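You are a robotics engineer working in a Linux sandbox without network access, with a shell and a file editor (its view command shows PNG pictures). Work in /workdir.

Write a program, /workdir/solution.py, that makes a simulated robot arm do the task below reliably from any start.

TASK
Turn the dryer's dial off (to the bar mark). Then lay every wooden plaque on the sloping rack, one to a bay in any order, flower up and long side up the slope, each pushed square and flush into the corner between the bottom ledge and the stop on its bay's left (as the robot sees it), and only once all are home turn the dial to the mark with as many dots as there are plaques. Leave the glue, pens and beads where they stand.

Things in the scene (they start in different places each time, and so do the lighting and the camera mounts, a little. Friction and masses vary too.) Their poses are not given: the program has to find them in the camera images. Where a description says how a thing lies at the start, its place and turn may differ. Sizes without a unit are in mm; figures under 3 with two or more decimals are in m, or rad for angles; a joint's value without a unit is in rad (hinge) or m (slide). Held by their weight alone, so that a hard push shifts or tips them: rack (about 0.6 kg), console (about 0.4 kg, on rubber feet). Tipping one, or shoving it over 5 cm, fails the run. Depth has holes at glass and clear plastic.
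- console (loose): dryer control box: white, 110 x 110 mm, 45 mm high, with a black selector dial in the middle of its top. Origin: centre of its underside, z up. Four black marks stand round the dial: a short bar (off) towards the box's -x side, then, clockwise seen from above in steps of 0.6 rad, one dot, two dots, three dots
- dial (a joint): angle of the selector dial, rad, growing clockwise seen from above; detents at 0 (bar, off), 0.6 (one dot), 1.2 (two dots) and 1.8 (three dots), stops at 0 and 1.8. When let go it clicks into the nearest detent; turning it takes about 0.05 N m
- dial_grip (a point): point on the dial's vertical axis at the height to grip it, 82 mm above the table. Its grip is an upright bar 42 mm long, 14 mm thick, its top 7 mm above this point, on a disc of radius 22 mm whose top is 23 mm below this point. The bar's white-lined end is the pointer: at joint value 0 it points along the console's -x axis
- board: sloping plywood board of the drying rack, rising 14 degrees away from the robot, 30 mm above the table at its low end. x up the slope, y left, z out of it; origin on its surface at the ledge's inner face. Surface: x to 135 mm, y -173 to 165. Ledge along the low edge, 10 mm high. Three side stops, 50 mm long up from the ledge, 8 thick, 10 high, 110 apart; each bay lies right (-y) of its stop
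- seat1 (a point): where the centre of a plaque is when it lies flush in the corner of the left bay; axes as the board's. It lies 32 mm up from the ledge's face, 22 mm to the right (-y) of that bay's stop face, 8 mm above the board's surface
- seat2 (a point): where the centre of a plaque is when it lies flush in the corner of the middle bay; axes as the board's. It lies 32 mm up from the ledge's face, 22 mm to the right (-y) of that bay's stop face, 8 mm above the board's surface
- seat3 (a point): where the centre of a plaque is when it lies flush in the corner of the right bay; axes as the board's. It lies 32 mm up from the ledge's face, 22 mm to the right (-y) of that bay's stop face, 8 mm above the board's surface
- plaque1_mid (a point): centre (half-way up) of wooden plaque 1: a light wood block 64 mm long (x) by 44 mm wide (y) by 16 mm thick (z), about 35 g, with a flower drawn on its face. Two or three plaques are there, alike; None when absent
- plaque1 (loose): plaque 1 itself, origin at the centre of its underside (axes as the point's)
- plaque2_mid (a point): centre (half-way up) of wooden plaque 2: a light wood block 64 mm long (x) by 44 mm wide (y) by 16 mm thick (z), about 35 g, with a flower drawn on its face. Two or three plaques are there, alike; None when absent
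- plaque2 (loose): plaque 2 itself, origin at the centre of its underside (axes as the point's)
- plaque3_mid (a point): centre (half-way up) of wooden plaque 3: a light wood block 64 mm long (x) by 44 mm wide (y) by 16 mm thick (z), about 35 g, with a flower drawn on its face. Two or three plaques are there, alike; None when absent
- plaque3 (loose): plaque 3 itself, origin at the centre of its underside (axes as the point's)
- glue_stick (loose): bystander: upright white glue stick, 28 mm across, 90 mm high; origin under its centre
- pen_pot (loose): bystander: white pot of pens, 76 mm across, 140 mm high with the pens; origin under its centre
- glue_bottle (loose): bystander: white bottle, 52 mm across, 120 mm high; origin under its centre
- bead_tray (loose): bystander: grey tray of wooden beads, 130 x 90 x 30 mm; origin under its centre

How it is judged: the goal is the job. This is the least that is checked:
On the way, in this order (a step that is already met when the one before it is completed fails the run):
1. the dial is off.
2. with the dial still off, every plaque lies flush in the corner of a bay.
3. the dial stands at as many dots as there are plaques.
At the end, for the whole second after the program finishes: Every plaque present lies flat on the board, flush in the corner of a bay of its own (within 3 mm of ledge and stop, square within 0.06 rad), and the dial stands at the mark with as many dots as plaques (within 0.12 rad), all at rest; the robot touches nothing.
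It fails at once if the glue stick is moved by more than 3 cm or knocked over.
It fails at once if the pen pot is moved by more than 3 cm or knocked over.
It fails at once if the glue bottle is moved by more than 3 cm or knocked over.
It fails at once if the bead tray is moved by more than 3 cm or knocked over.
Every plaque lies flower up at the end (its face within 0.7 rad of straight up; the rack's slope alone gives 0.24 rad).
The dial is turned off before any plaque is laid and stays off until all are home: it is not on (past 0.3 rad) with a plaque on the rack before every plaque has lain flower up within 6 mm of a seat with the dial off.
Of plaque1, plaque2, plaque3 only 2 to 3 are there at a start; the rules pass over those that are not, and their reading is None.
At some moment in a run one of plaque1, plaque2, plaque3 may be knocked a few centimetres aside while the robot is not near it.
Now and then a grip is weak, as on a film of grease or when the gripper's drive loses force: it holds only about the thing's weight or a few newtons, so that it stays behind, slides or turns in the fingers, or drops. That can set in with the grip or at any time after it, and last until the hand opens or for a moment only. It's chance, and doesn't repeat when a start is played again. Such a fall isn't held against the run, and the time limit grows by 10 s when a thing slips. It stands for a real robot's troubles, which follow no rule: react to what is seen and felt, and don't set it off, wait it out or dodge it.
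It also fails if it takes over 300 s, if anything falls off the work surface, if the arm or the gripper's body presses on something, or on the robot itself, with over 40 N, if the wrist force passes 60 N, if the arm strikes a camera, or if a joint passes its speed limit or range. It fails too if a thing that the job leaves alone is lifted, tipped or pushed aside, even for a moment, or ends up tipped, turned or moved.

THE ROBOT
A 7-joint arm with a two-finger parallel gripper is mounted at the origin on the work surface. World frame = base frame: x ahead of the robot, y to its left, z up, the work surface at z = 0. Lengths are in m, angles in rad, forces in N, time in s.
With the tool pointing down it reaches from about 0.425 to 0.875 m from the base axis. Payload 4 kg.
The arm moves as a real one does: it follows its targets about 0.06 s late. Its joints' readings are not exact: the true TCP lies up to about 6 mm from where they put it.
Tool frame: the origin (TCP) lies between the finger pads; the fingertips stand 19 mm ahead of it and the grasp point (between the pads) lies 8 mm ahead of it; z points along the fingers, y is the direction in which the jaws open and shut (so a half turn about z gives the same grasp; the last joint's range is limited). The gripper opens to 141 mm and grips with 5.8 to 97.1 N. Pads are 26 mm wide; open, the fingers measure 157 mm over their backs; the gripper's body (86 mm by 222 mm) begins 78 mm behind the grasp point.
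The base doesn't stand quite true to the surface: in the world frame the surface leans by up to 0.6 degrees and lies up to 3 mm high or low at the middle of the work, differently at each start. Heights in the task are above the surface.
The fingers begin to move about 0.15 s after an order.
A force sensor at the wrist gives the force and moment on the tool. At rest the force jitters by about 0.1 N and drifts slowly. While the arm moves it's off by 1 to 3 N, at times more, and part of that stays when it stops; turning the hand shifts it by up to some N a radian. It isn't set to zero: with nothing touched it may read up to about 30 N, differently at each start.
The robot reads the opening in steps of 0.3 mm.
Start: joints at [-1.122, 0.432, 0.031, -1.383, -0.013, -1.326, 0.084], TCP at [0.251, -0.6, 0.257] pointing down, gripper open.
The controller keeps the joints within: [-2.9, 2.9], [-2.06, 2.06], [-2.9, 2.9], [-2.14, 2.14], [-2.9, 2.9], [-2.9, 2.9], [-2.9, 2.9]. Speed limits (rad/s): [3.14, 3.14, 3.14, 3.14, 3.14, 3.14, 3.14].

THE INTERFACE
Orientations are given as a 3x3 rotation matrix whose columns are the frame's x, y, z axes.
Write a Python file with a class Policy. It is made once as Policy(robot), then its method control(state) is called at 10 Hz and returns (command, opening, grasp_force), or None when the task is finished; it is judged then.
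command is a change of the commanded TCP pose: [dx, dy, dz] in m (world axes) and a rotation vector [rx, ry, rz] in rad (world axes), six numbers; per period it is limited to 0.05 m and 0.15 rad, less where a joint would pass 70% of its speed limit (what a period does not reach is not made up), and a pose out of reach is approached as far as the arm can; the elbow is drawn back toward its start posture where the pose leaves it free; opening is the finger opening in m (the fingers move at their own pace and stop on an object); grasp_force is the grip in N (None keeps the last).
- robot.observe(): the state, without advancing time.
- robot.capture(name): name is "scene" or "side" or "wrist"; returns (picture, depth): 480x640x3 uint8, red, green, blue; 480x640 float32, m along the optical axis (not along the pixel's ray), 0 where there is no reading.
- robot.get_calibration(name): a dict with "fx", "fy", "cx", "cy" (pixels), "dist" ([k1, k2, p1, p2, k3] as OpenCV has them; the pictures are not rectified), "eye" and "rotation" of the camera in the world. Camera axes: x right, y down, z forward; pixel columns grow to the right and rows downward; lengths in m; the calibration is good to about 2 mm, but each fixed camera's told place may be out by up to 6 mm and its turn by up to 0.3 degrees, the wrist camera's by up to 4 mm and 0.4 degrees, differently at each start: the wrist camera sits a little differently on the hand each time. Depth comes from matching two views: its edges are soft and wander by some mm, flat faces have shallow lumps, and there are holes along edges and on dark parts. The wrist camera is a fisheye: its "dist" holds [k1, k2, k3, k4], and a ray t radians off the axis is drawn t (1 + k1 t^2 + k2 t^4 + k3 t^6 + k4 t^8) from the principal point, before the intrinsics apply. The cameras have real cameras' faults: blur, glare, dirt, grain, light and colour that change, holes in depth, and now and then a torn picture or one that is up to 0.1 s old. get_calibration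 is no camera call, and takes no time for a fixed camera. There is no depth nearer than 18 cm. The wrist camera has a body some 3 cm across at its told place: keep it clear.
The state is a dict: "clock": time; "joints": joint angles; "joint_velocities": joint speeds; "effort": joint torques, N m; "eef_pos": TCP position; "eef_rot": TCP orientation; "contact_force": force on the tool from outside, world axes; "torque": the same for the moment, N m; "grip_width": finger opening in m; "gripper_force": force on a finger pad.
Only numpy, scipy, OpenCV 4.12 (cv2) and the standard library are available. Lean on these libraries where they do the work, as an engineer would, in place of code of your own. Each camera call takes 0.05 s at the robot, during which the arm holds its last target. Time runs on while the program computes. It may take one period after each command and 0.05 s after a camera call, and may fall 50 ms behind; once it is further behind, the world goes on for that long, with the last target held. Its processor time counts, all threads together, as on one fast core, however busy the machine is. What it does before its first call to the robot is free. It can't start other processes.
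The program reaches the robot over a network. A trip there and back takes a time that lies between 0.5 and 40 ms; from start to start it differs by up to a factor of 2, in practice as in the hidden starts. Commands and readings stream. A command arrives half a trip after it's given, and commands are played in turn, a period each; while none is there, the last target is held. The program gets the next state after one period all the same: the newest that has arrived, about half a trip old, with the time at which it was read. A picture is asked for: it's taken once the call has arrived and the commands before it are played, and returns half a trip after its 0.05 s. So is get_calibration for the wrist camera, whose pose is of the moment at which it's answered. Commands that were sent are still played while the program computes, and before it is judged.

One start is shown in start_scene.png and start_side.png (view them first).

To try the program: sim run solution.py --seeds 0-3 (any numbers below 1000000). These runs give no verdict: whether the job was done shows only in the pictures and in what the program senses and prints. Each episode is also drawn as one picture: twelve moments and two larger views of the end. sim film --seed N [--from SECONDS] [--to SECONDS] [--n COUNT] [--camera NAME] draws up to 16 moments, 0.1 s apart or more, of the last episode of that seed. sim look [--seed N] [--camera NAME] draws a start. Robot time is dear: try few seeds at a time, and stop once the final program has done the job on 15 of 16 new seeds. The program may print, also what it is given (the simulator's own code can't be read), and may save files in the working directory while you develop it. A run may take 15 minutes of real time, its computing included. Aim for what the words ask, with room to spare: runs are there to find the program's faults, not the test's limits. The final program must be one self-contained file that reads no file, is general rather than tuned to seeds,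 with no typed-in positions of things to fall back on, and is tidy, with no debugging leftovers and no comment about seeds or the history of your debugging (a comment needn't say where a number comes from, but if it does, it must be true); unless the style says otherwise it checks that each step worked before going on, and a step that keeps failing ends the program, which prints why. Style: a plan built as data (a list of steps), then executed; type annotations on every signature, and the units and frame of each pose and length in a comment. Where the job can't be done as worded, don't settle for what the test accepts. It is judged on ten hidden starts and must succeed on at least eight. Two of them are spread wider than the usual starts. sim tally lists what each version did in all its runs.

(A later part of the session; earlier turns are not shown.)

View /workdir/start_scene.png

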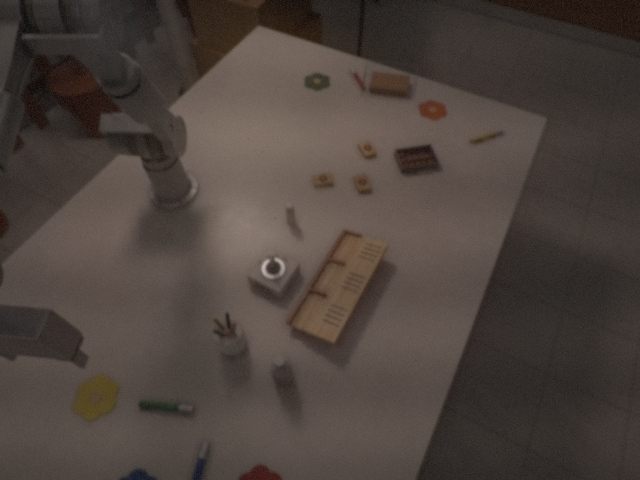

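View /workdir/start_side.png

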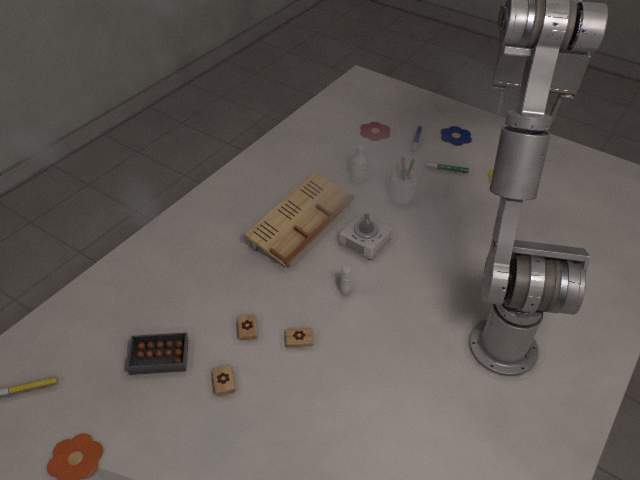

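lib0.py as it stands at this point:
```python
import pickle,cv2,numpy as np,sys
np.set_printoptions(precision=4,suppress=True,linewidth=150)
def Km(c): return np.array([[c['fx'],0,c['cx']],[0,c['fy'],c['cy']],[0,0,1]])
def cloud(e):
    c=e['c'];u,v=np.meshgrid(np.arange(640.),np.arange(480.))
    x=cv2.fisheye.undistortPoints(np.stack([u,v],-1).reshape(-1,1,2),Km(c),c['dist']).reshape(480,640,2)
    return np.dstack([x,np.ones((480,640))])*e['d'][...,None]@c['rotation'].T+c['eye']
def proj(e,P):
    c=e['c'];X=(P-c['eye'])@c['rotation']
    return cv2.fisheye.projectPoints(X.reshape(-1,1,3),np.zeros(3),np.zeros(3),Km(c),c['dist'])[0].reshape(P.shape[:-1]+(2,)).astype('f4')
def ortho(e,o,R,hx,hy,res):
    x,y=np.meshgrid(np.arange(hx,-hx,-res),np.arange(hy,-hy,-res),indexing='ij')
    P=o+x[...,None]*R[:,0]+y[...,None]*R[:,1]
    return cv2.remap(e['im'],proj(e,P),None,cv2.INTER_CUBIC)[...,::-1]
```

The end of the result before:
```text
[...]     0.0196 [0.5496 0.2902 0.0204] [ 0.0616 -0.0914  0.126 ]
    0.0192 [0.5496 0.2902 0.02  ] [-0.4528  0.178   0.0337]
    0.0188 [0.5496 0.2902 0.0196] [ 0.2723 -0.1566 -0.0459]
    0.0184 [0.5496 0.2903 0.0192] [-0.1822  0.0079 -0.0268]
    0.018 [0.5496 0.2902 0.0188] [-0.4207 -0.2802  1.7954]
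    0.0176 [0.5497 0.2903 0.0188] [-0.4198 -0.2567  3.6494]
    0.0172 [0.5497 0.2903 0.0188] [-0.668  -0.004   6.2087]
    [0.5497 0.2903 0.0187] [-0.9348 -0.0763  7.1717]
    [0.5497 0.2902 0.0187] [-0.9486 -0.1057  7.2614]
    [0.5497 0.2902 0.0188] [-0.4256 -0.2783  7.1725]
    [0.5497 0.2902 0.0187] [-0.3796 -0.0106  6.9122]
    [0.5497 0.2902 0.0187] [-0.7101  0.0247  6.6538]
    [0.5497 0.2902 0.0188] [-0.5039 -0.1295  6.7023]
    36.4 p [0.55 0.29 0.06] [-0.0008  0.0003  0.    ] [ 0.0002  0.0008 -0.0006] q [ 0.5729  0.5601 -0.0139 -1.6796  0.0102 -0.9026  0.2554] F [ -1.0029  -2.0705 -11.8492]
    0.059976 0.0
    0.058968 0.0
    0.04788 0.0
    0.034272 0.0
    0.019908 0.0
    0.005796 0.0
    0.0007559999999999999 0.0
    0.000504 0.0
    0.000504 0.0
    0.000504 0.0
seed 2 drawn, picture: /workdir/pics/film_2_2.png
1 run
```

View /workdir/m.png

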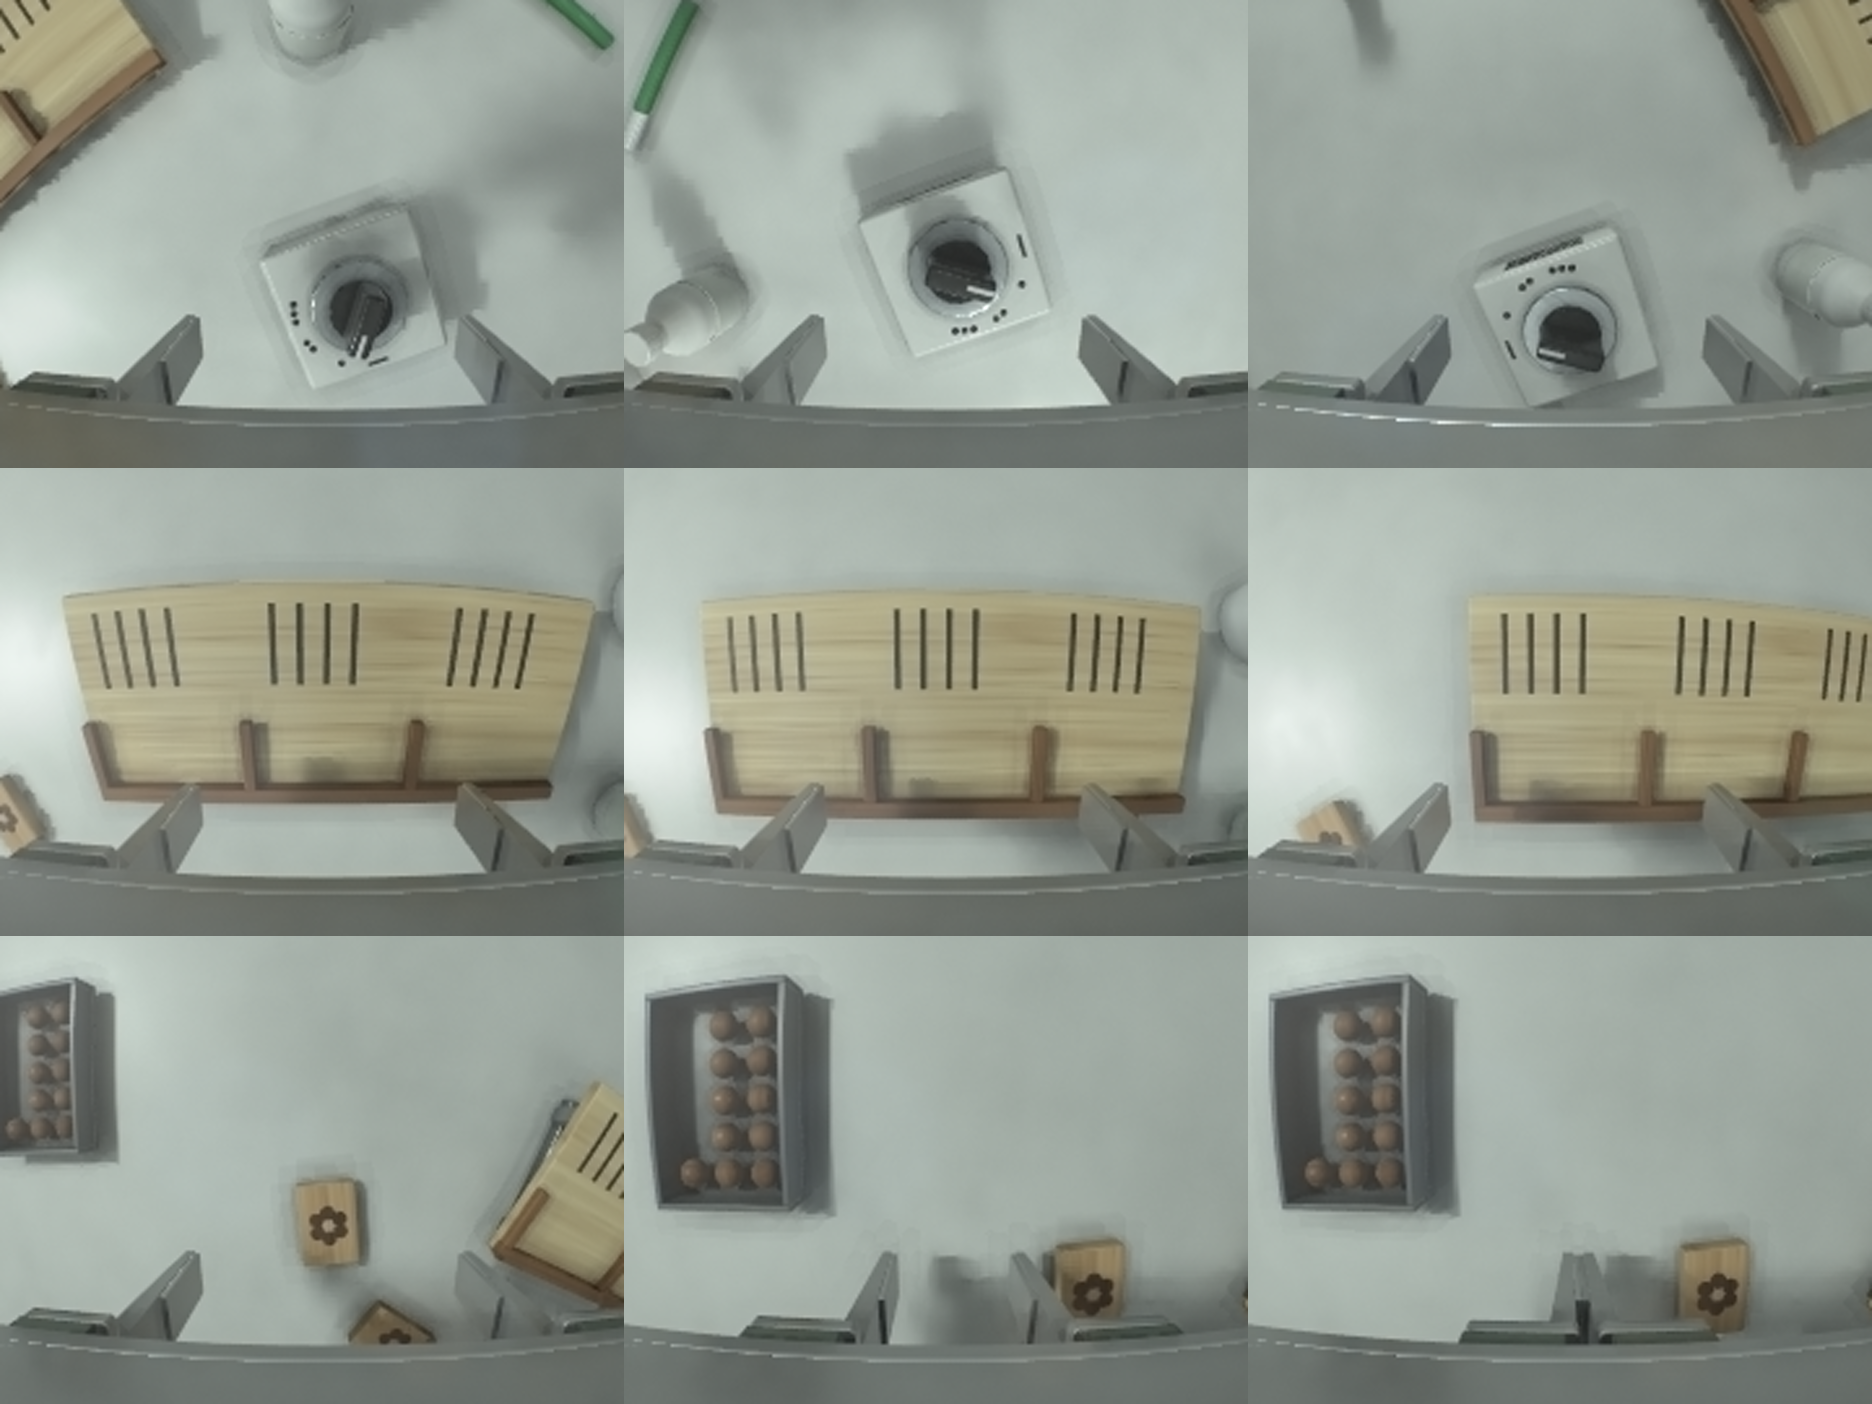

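```bash
cd /workdir; cat > v4.py <<'E'
from lib0 import *
from scipy.spatial.transform import Rotation as Ro
from scipy.optimize import least_squares
D=pickle.load(open('d/p2.pkl','rb'))
def plane(P,o,R,hx,hy,tol=0.01):
    for t in [tol,0.004,0.002,0.0015]:
        L=(P-o)@R; m=(abs(L[:,0])<hx)&(abs(L[:,1])<hy)&(abs(L[:,2])<t)
        w=np.linalg.lstsq(np.c_[L[m,:2],np.ones(m.sum())],L[m,2])[0]
        o=o+R[:,2]*w[2]; R=R@Ro.from_rotvec([w[1],-w[0],0]).as_matrix()
    print(o,R[:,2],m.sum(),L[m,2].std()); return o,R
outs=[]
for i in [1,2,3]:
    e=D[i];P=cloud(e)[e['d']>0]
    plane(P,np.array([.34,-.26,0]),np.eye(3),.2,.2)
    o,R=plane(P,np.array([.35,-.275,.042]),Ro.from_euler('z',-.3).as_matrix(),.06,.06)
    outs.append(ortho(e,o,R,.075,.075,.00025)[:600,:600])
cv2.imwrite('m.png',np.hstack(outs))
e=D[5];P=cloud(e)[e['d']>0]
o,R=plane(P,np.array([.62,-.105,.043]),Ro.from_euler('ZY',[-.1,-.244]).as_matrix(),.06,.16)
a=ortho(e,o,R,.09,.2,.00025)[:720,:1600]
e=D[8];P=cloud(e)[e['d']>0]
o,R=plane(P,np.array([.55,.195,.015]),Ro.from_euler('z',.3).as_matrix(),.03,.02)
b=ortho(e,o,R,.05,.05,.00025)[:400,:400]
h=((cloud(e)-o)@R)[...,2]; h[e['d']==0]=-1
e2=dict(e,im=cv2.applyColorMap(np.clip((h+.02)/.025*255,0,255).astype('u1'),cv2.COLORMAP_TURBO)[...,::-1].copy())
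c=ortho(e2,o,R,.05,.05,.00025)[:400,:400]
e=D[2]; h=cloud(e)[...,2]; h[e['d']==0]=-1
d=cv2.resize(cv2.applyColorMap(np.clip((h-.03)/.07*255,0,255).astype('u1'),cv2.COLORMAP_TURBO)[180:280,280:380],(400,400))
cv2.imwrite('m2.png',np.vstack([a,np.hstack([b,c,d,c*0])]))
# reach
S=[e['st'] for e in D+pickle.load(open('d/p1_0.pkl','rb'))[3:]]
def f(x):
    r=[]
    for s in S:
        w=s['eef_pos']-s['eef_rot'][:,2]*x[3]-[0,0,x[0]]
        r.append(np.linalg.norm(w)-np.sqrt(x[1]**2+x[2]**2+2*x[1]*x[2]*np.cos(s['joints'][3])))
        r.append(0.01*(x[1]-x[2]))
    return r
r=least_squares(f,[.3,.45,.45,.35]);x=r.x;print(x,abs(r.fun).max(),'dmin',np.sqrt(x[1]**2+x[2]**2+2*x[1]*x[2]*np.cos(2.14)))
E
python3 v4.py; sim film --seed 2 --from 26 --to 38 --n 4 --camera side
```

View /workdir/m.png

View /workdir/m2.png

View /workdir/pics/film_2_2.png

```text
[ 0.34   -0.26   -0.0047] [-0.0012 -0.007   1.    ] 17643 0.0007166768768999794
[ 0.35   -0.275   0.0405] [ 0.0107 -0.008   0.9999] 1334 0.0007313557568848632
[ 0.34   -0.26   -0.0045] [ 0.0002 -0.0086  1.    ] 17726 0.0007115400154087946
[ 0.35   -0.275   0.0408] [ 0.0042 -0.0116  0.9999] 1434 0.0007245986357056105
[ 0.34   -0.26   -0.0046] [-0.0045 -0.008   1.    ] 18030 0.0007178110813815751
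[ 0.35   -0.275   0.0406] [ 0.0012 -0.0072  1.    ] 1194 0.0007376431504026288
[ 0.6208 -0.1051  0.0395] [-0.2426  0.0161  0.97  ] 10710 0.0006716629163659223
[0.55  0.195 0.014] [0.0041 0.0041 1.    ] 839 0.000667165870929351
[0.2337 0.4815 0.4815 0.3274] 0.017227423308302514 dmin 0.46234175908387015
picture: /workdir/pics/part_0_2.png
```

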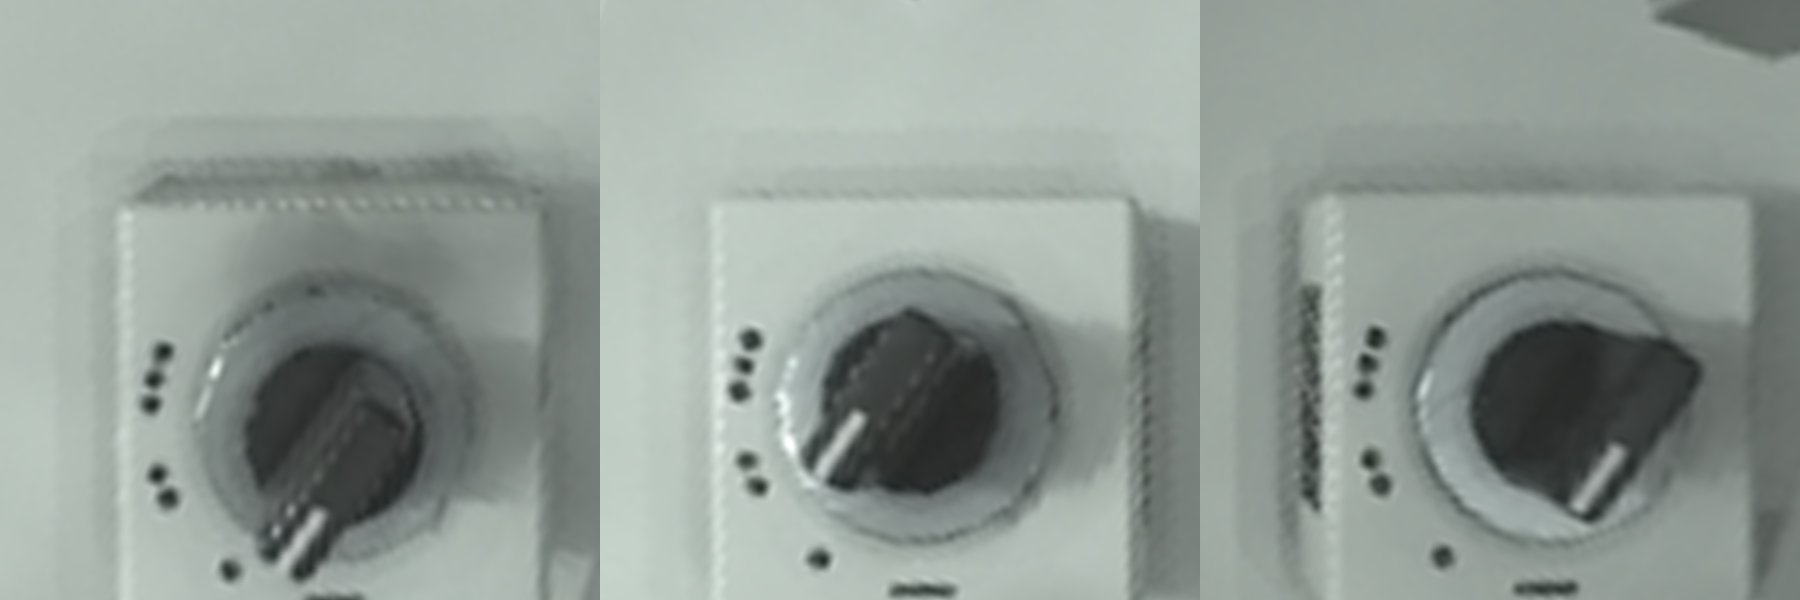

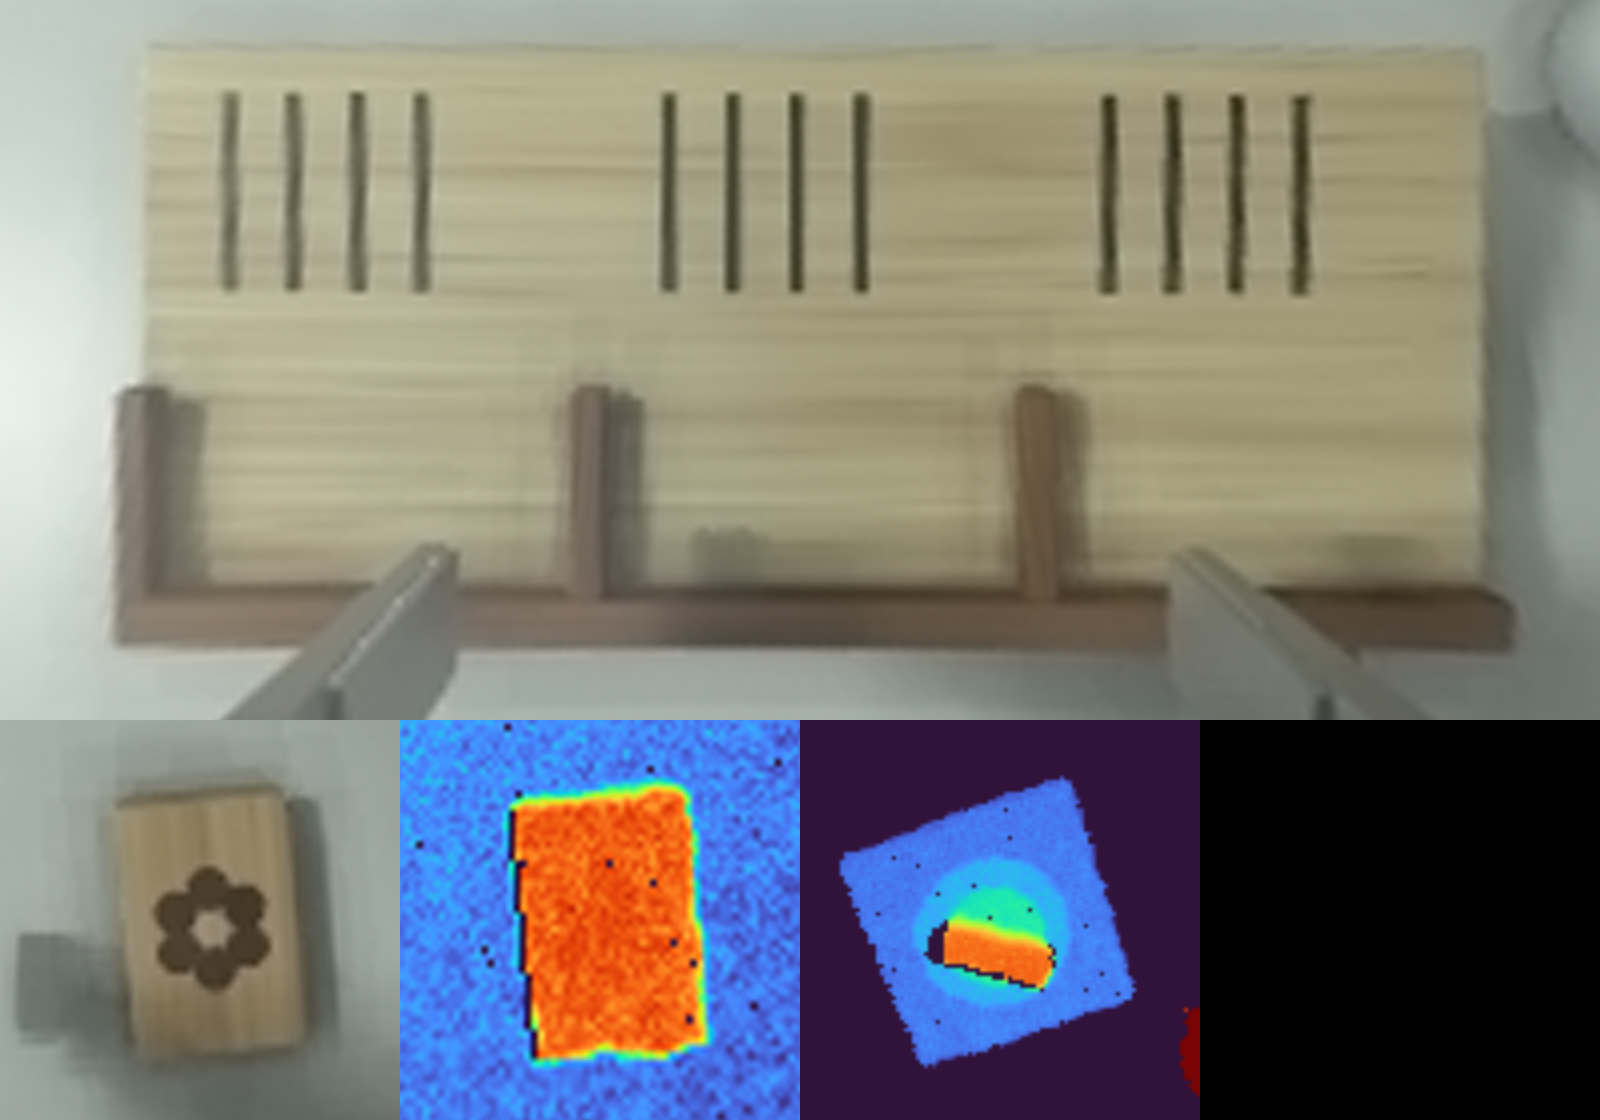

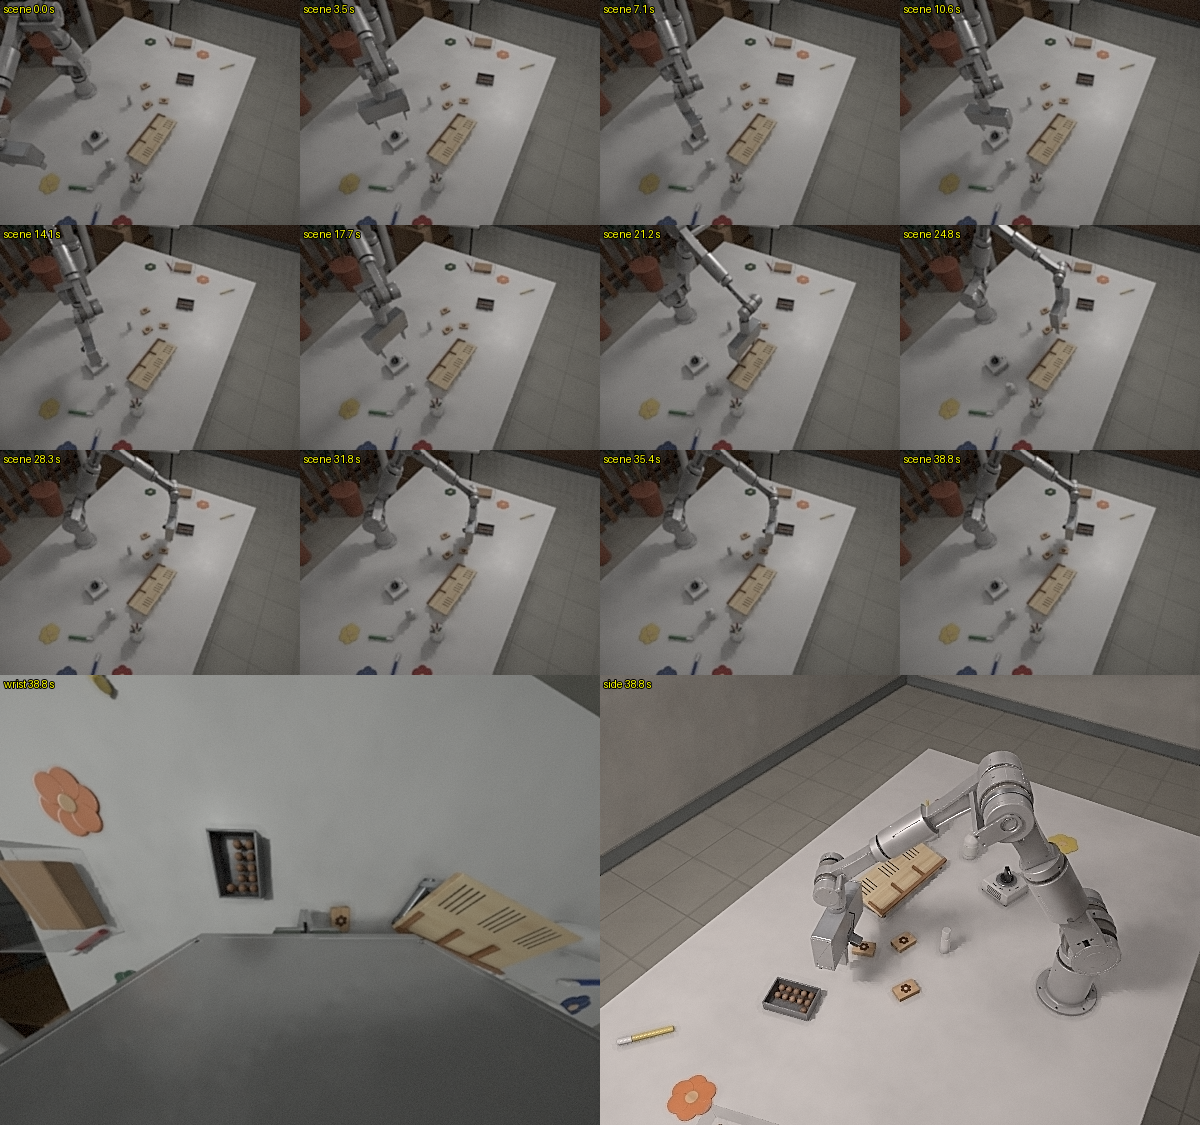

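```bash
cd /workdir; cat > v5.py <<'E'
from lib0 import *
from scipy.optimize import least_squares
S=[e['st'] for e in pickle.load(open('d/p2.pkl','rb'))+pickle.load(open('d/p1_0.pkl','rb'))[3:]]
def f(x):
    return [np.sum((s['eef_pos']-s['eef_rot'][:,2]*x[1]-[0,0,x[0]])**2)-(x[2]+x[3]*np.cos(s['joints'][3]+x[4])) for s in S]
for x0 in ([.3,.35,.4,.4,0],[.4,.3,.4,.4,.3]):
  r=least_squares(f,x0);x=r.x;print(x,r.fun,'dmin',np.sqrt(x[2]+x[3]*np.cos(-2.14+x[4])),np.sqrt(x[2]+x[3]*np.cos(-2.1+x[4])))
E
python3 v5.py; for s in $(seq 10 29); do sim look --seed $s --camera side >/dev/null; done; python3 -c "
import cv2,numpy as np
im=[cv2.imread(f'pics/look_{i}.png')[110:470,60:540] for i in range(9,29)]
cv2.imwrite('m.png',np.vstack([np.hstack(im[i:i+4]) for i in range(0,20,4)]))"
```

View /workdir/m.png

```text
[0.2617 0.3385 0.318  0.4579 0.3042] [ 0.0007  0.0051 -0.0122  0.004  -0.0021 -0.0003  0.0003  0.0015  0.0022  0.0021 -0.002  -0.0001 -0.0011  0.0021  0.0015  0.0014 -0.0015 -0.0005
 -0.0005 -0.0005] dmin 0.445089320044779 0.46461923183328296
[0.2617 0.3385 0.318  0.4579 0.3042] [ 0.0007  0.0051 -0.0122  0.004  -0.0021 -0.0003  0.0003  0.0015  0.0022  0.0021 -0.002  -0.0001 -0.0011  0.0021  0.0015  0.0014 -0.0015 -0.0005
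 -0.0005 -0.0005] dmin 0.44508932072173635 0.46461923236599784
```

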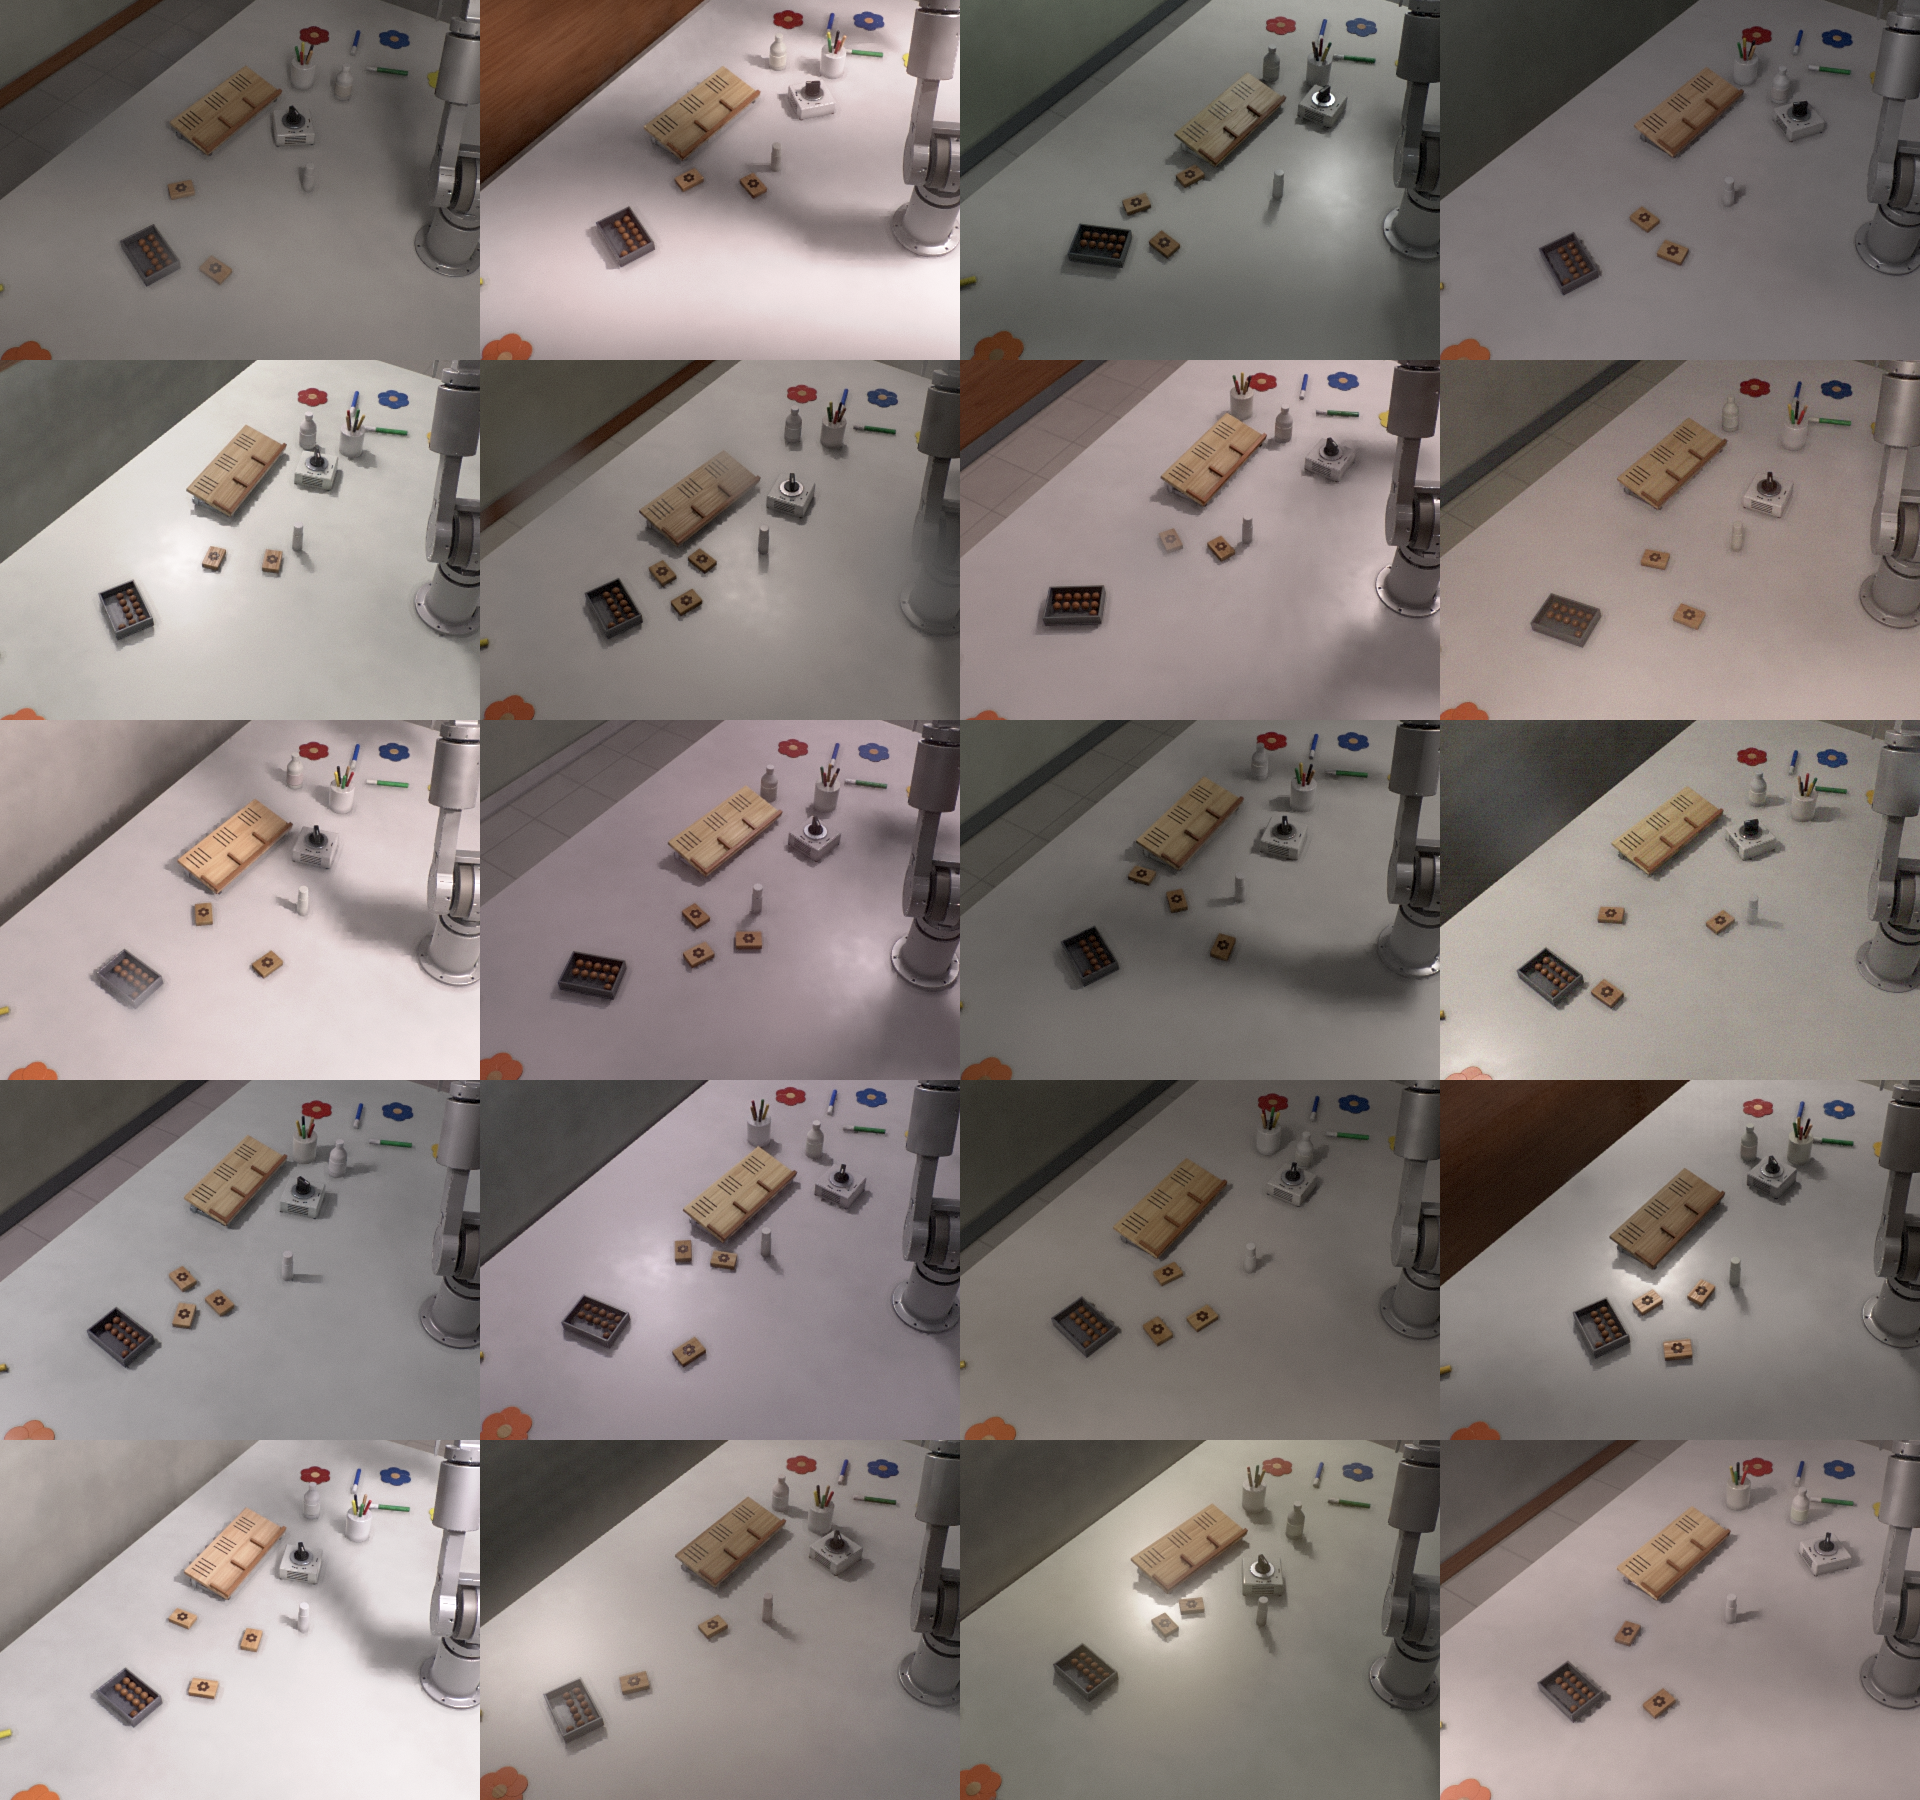

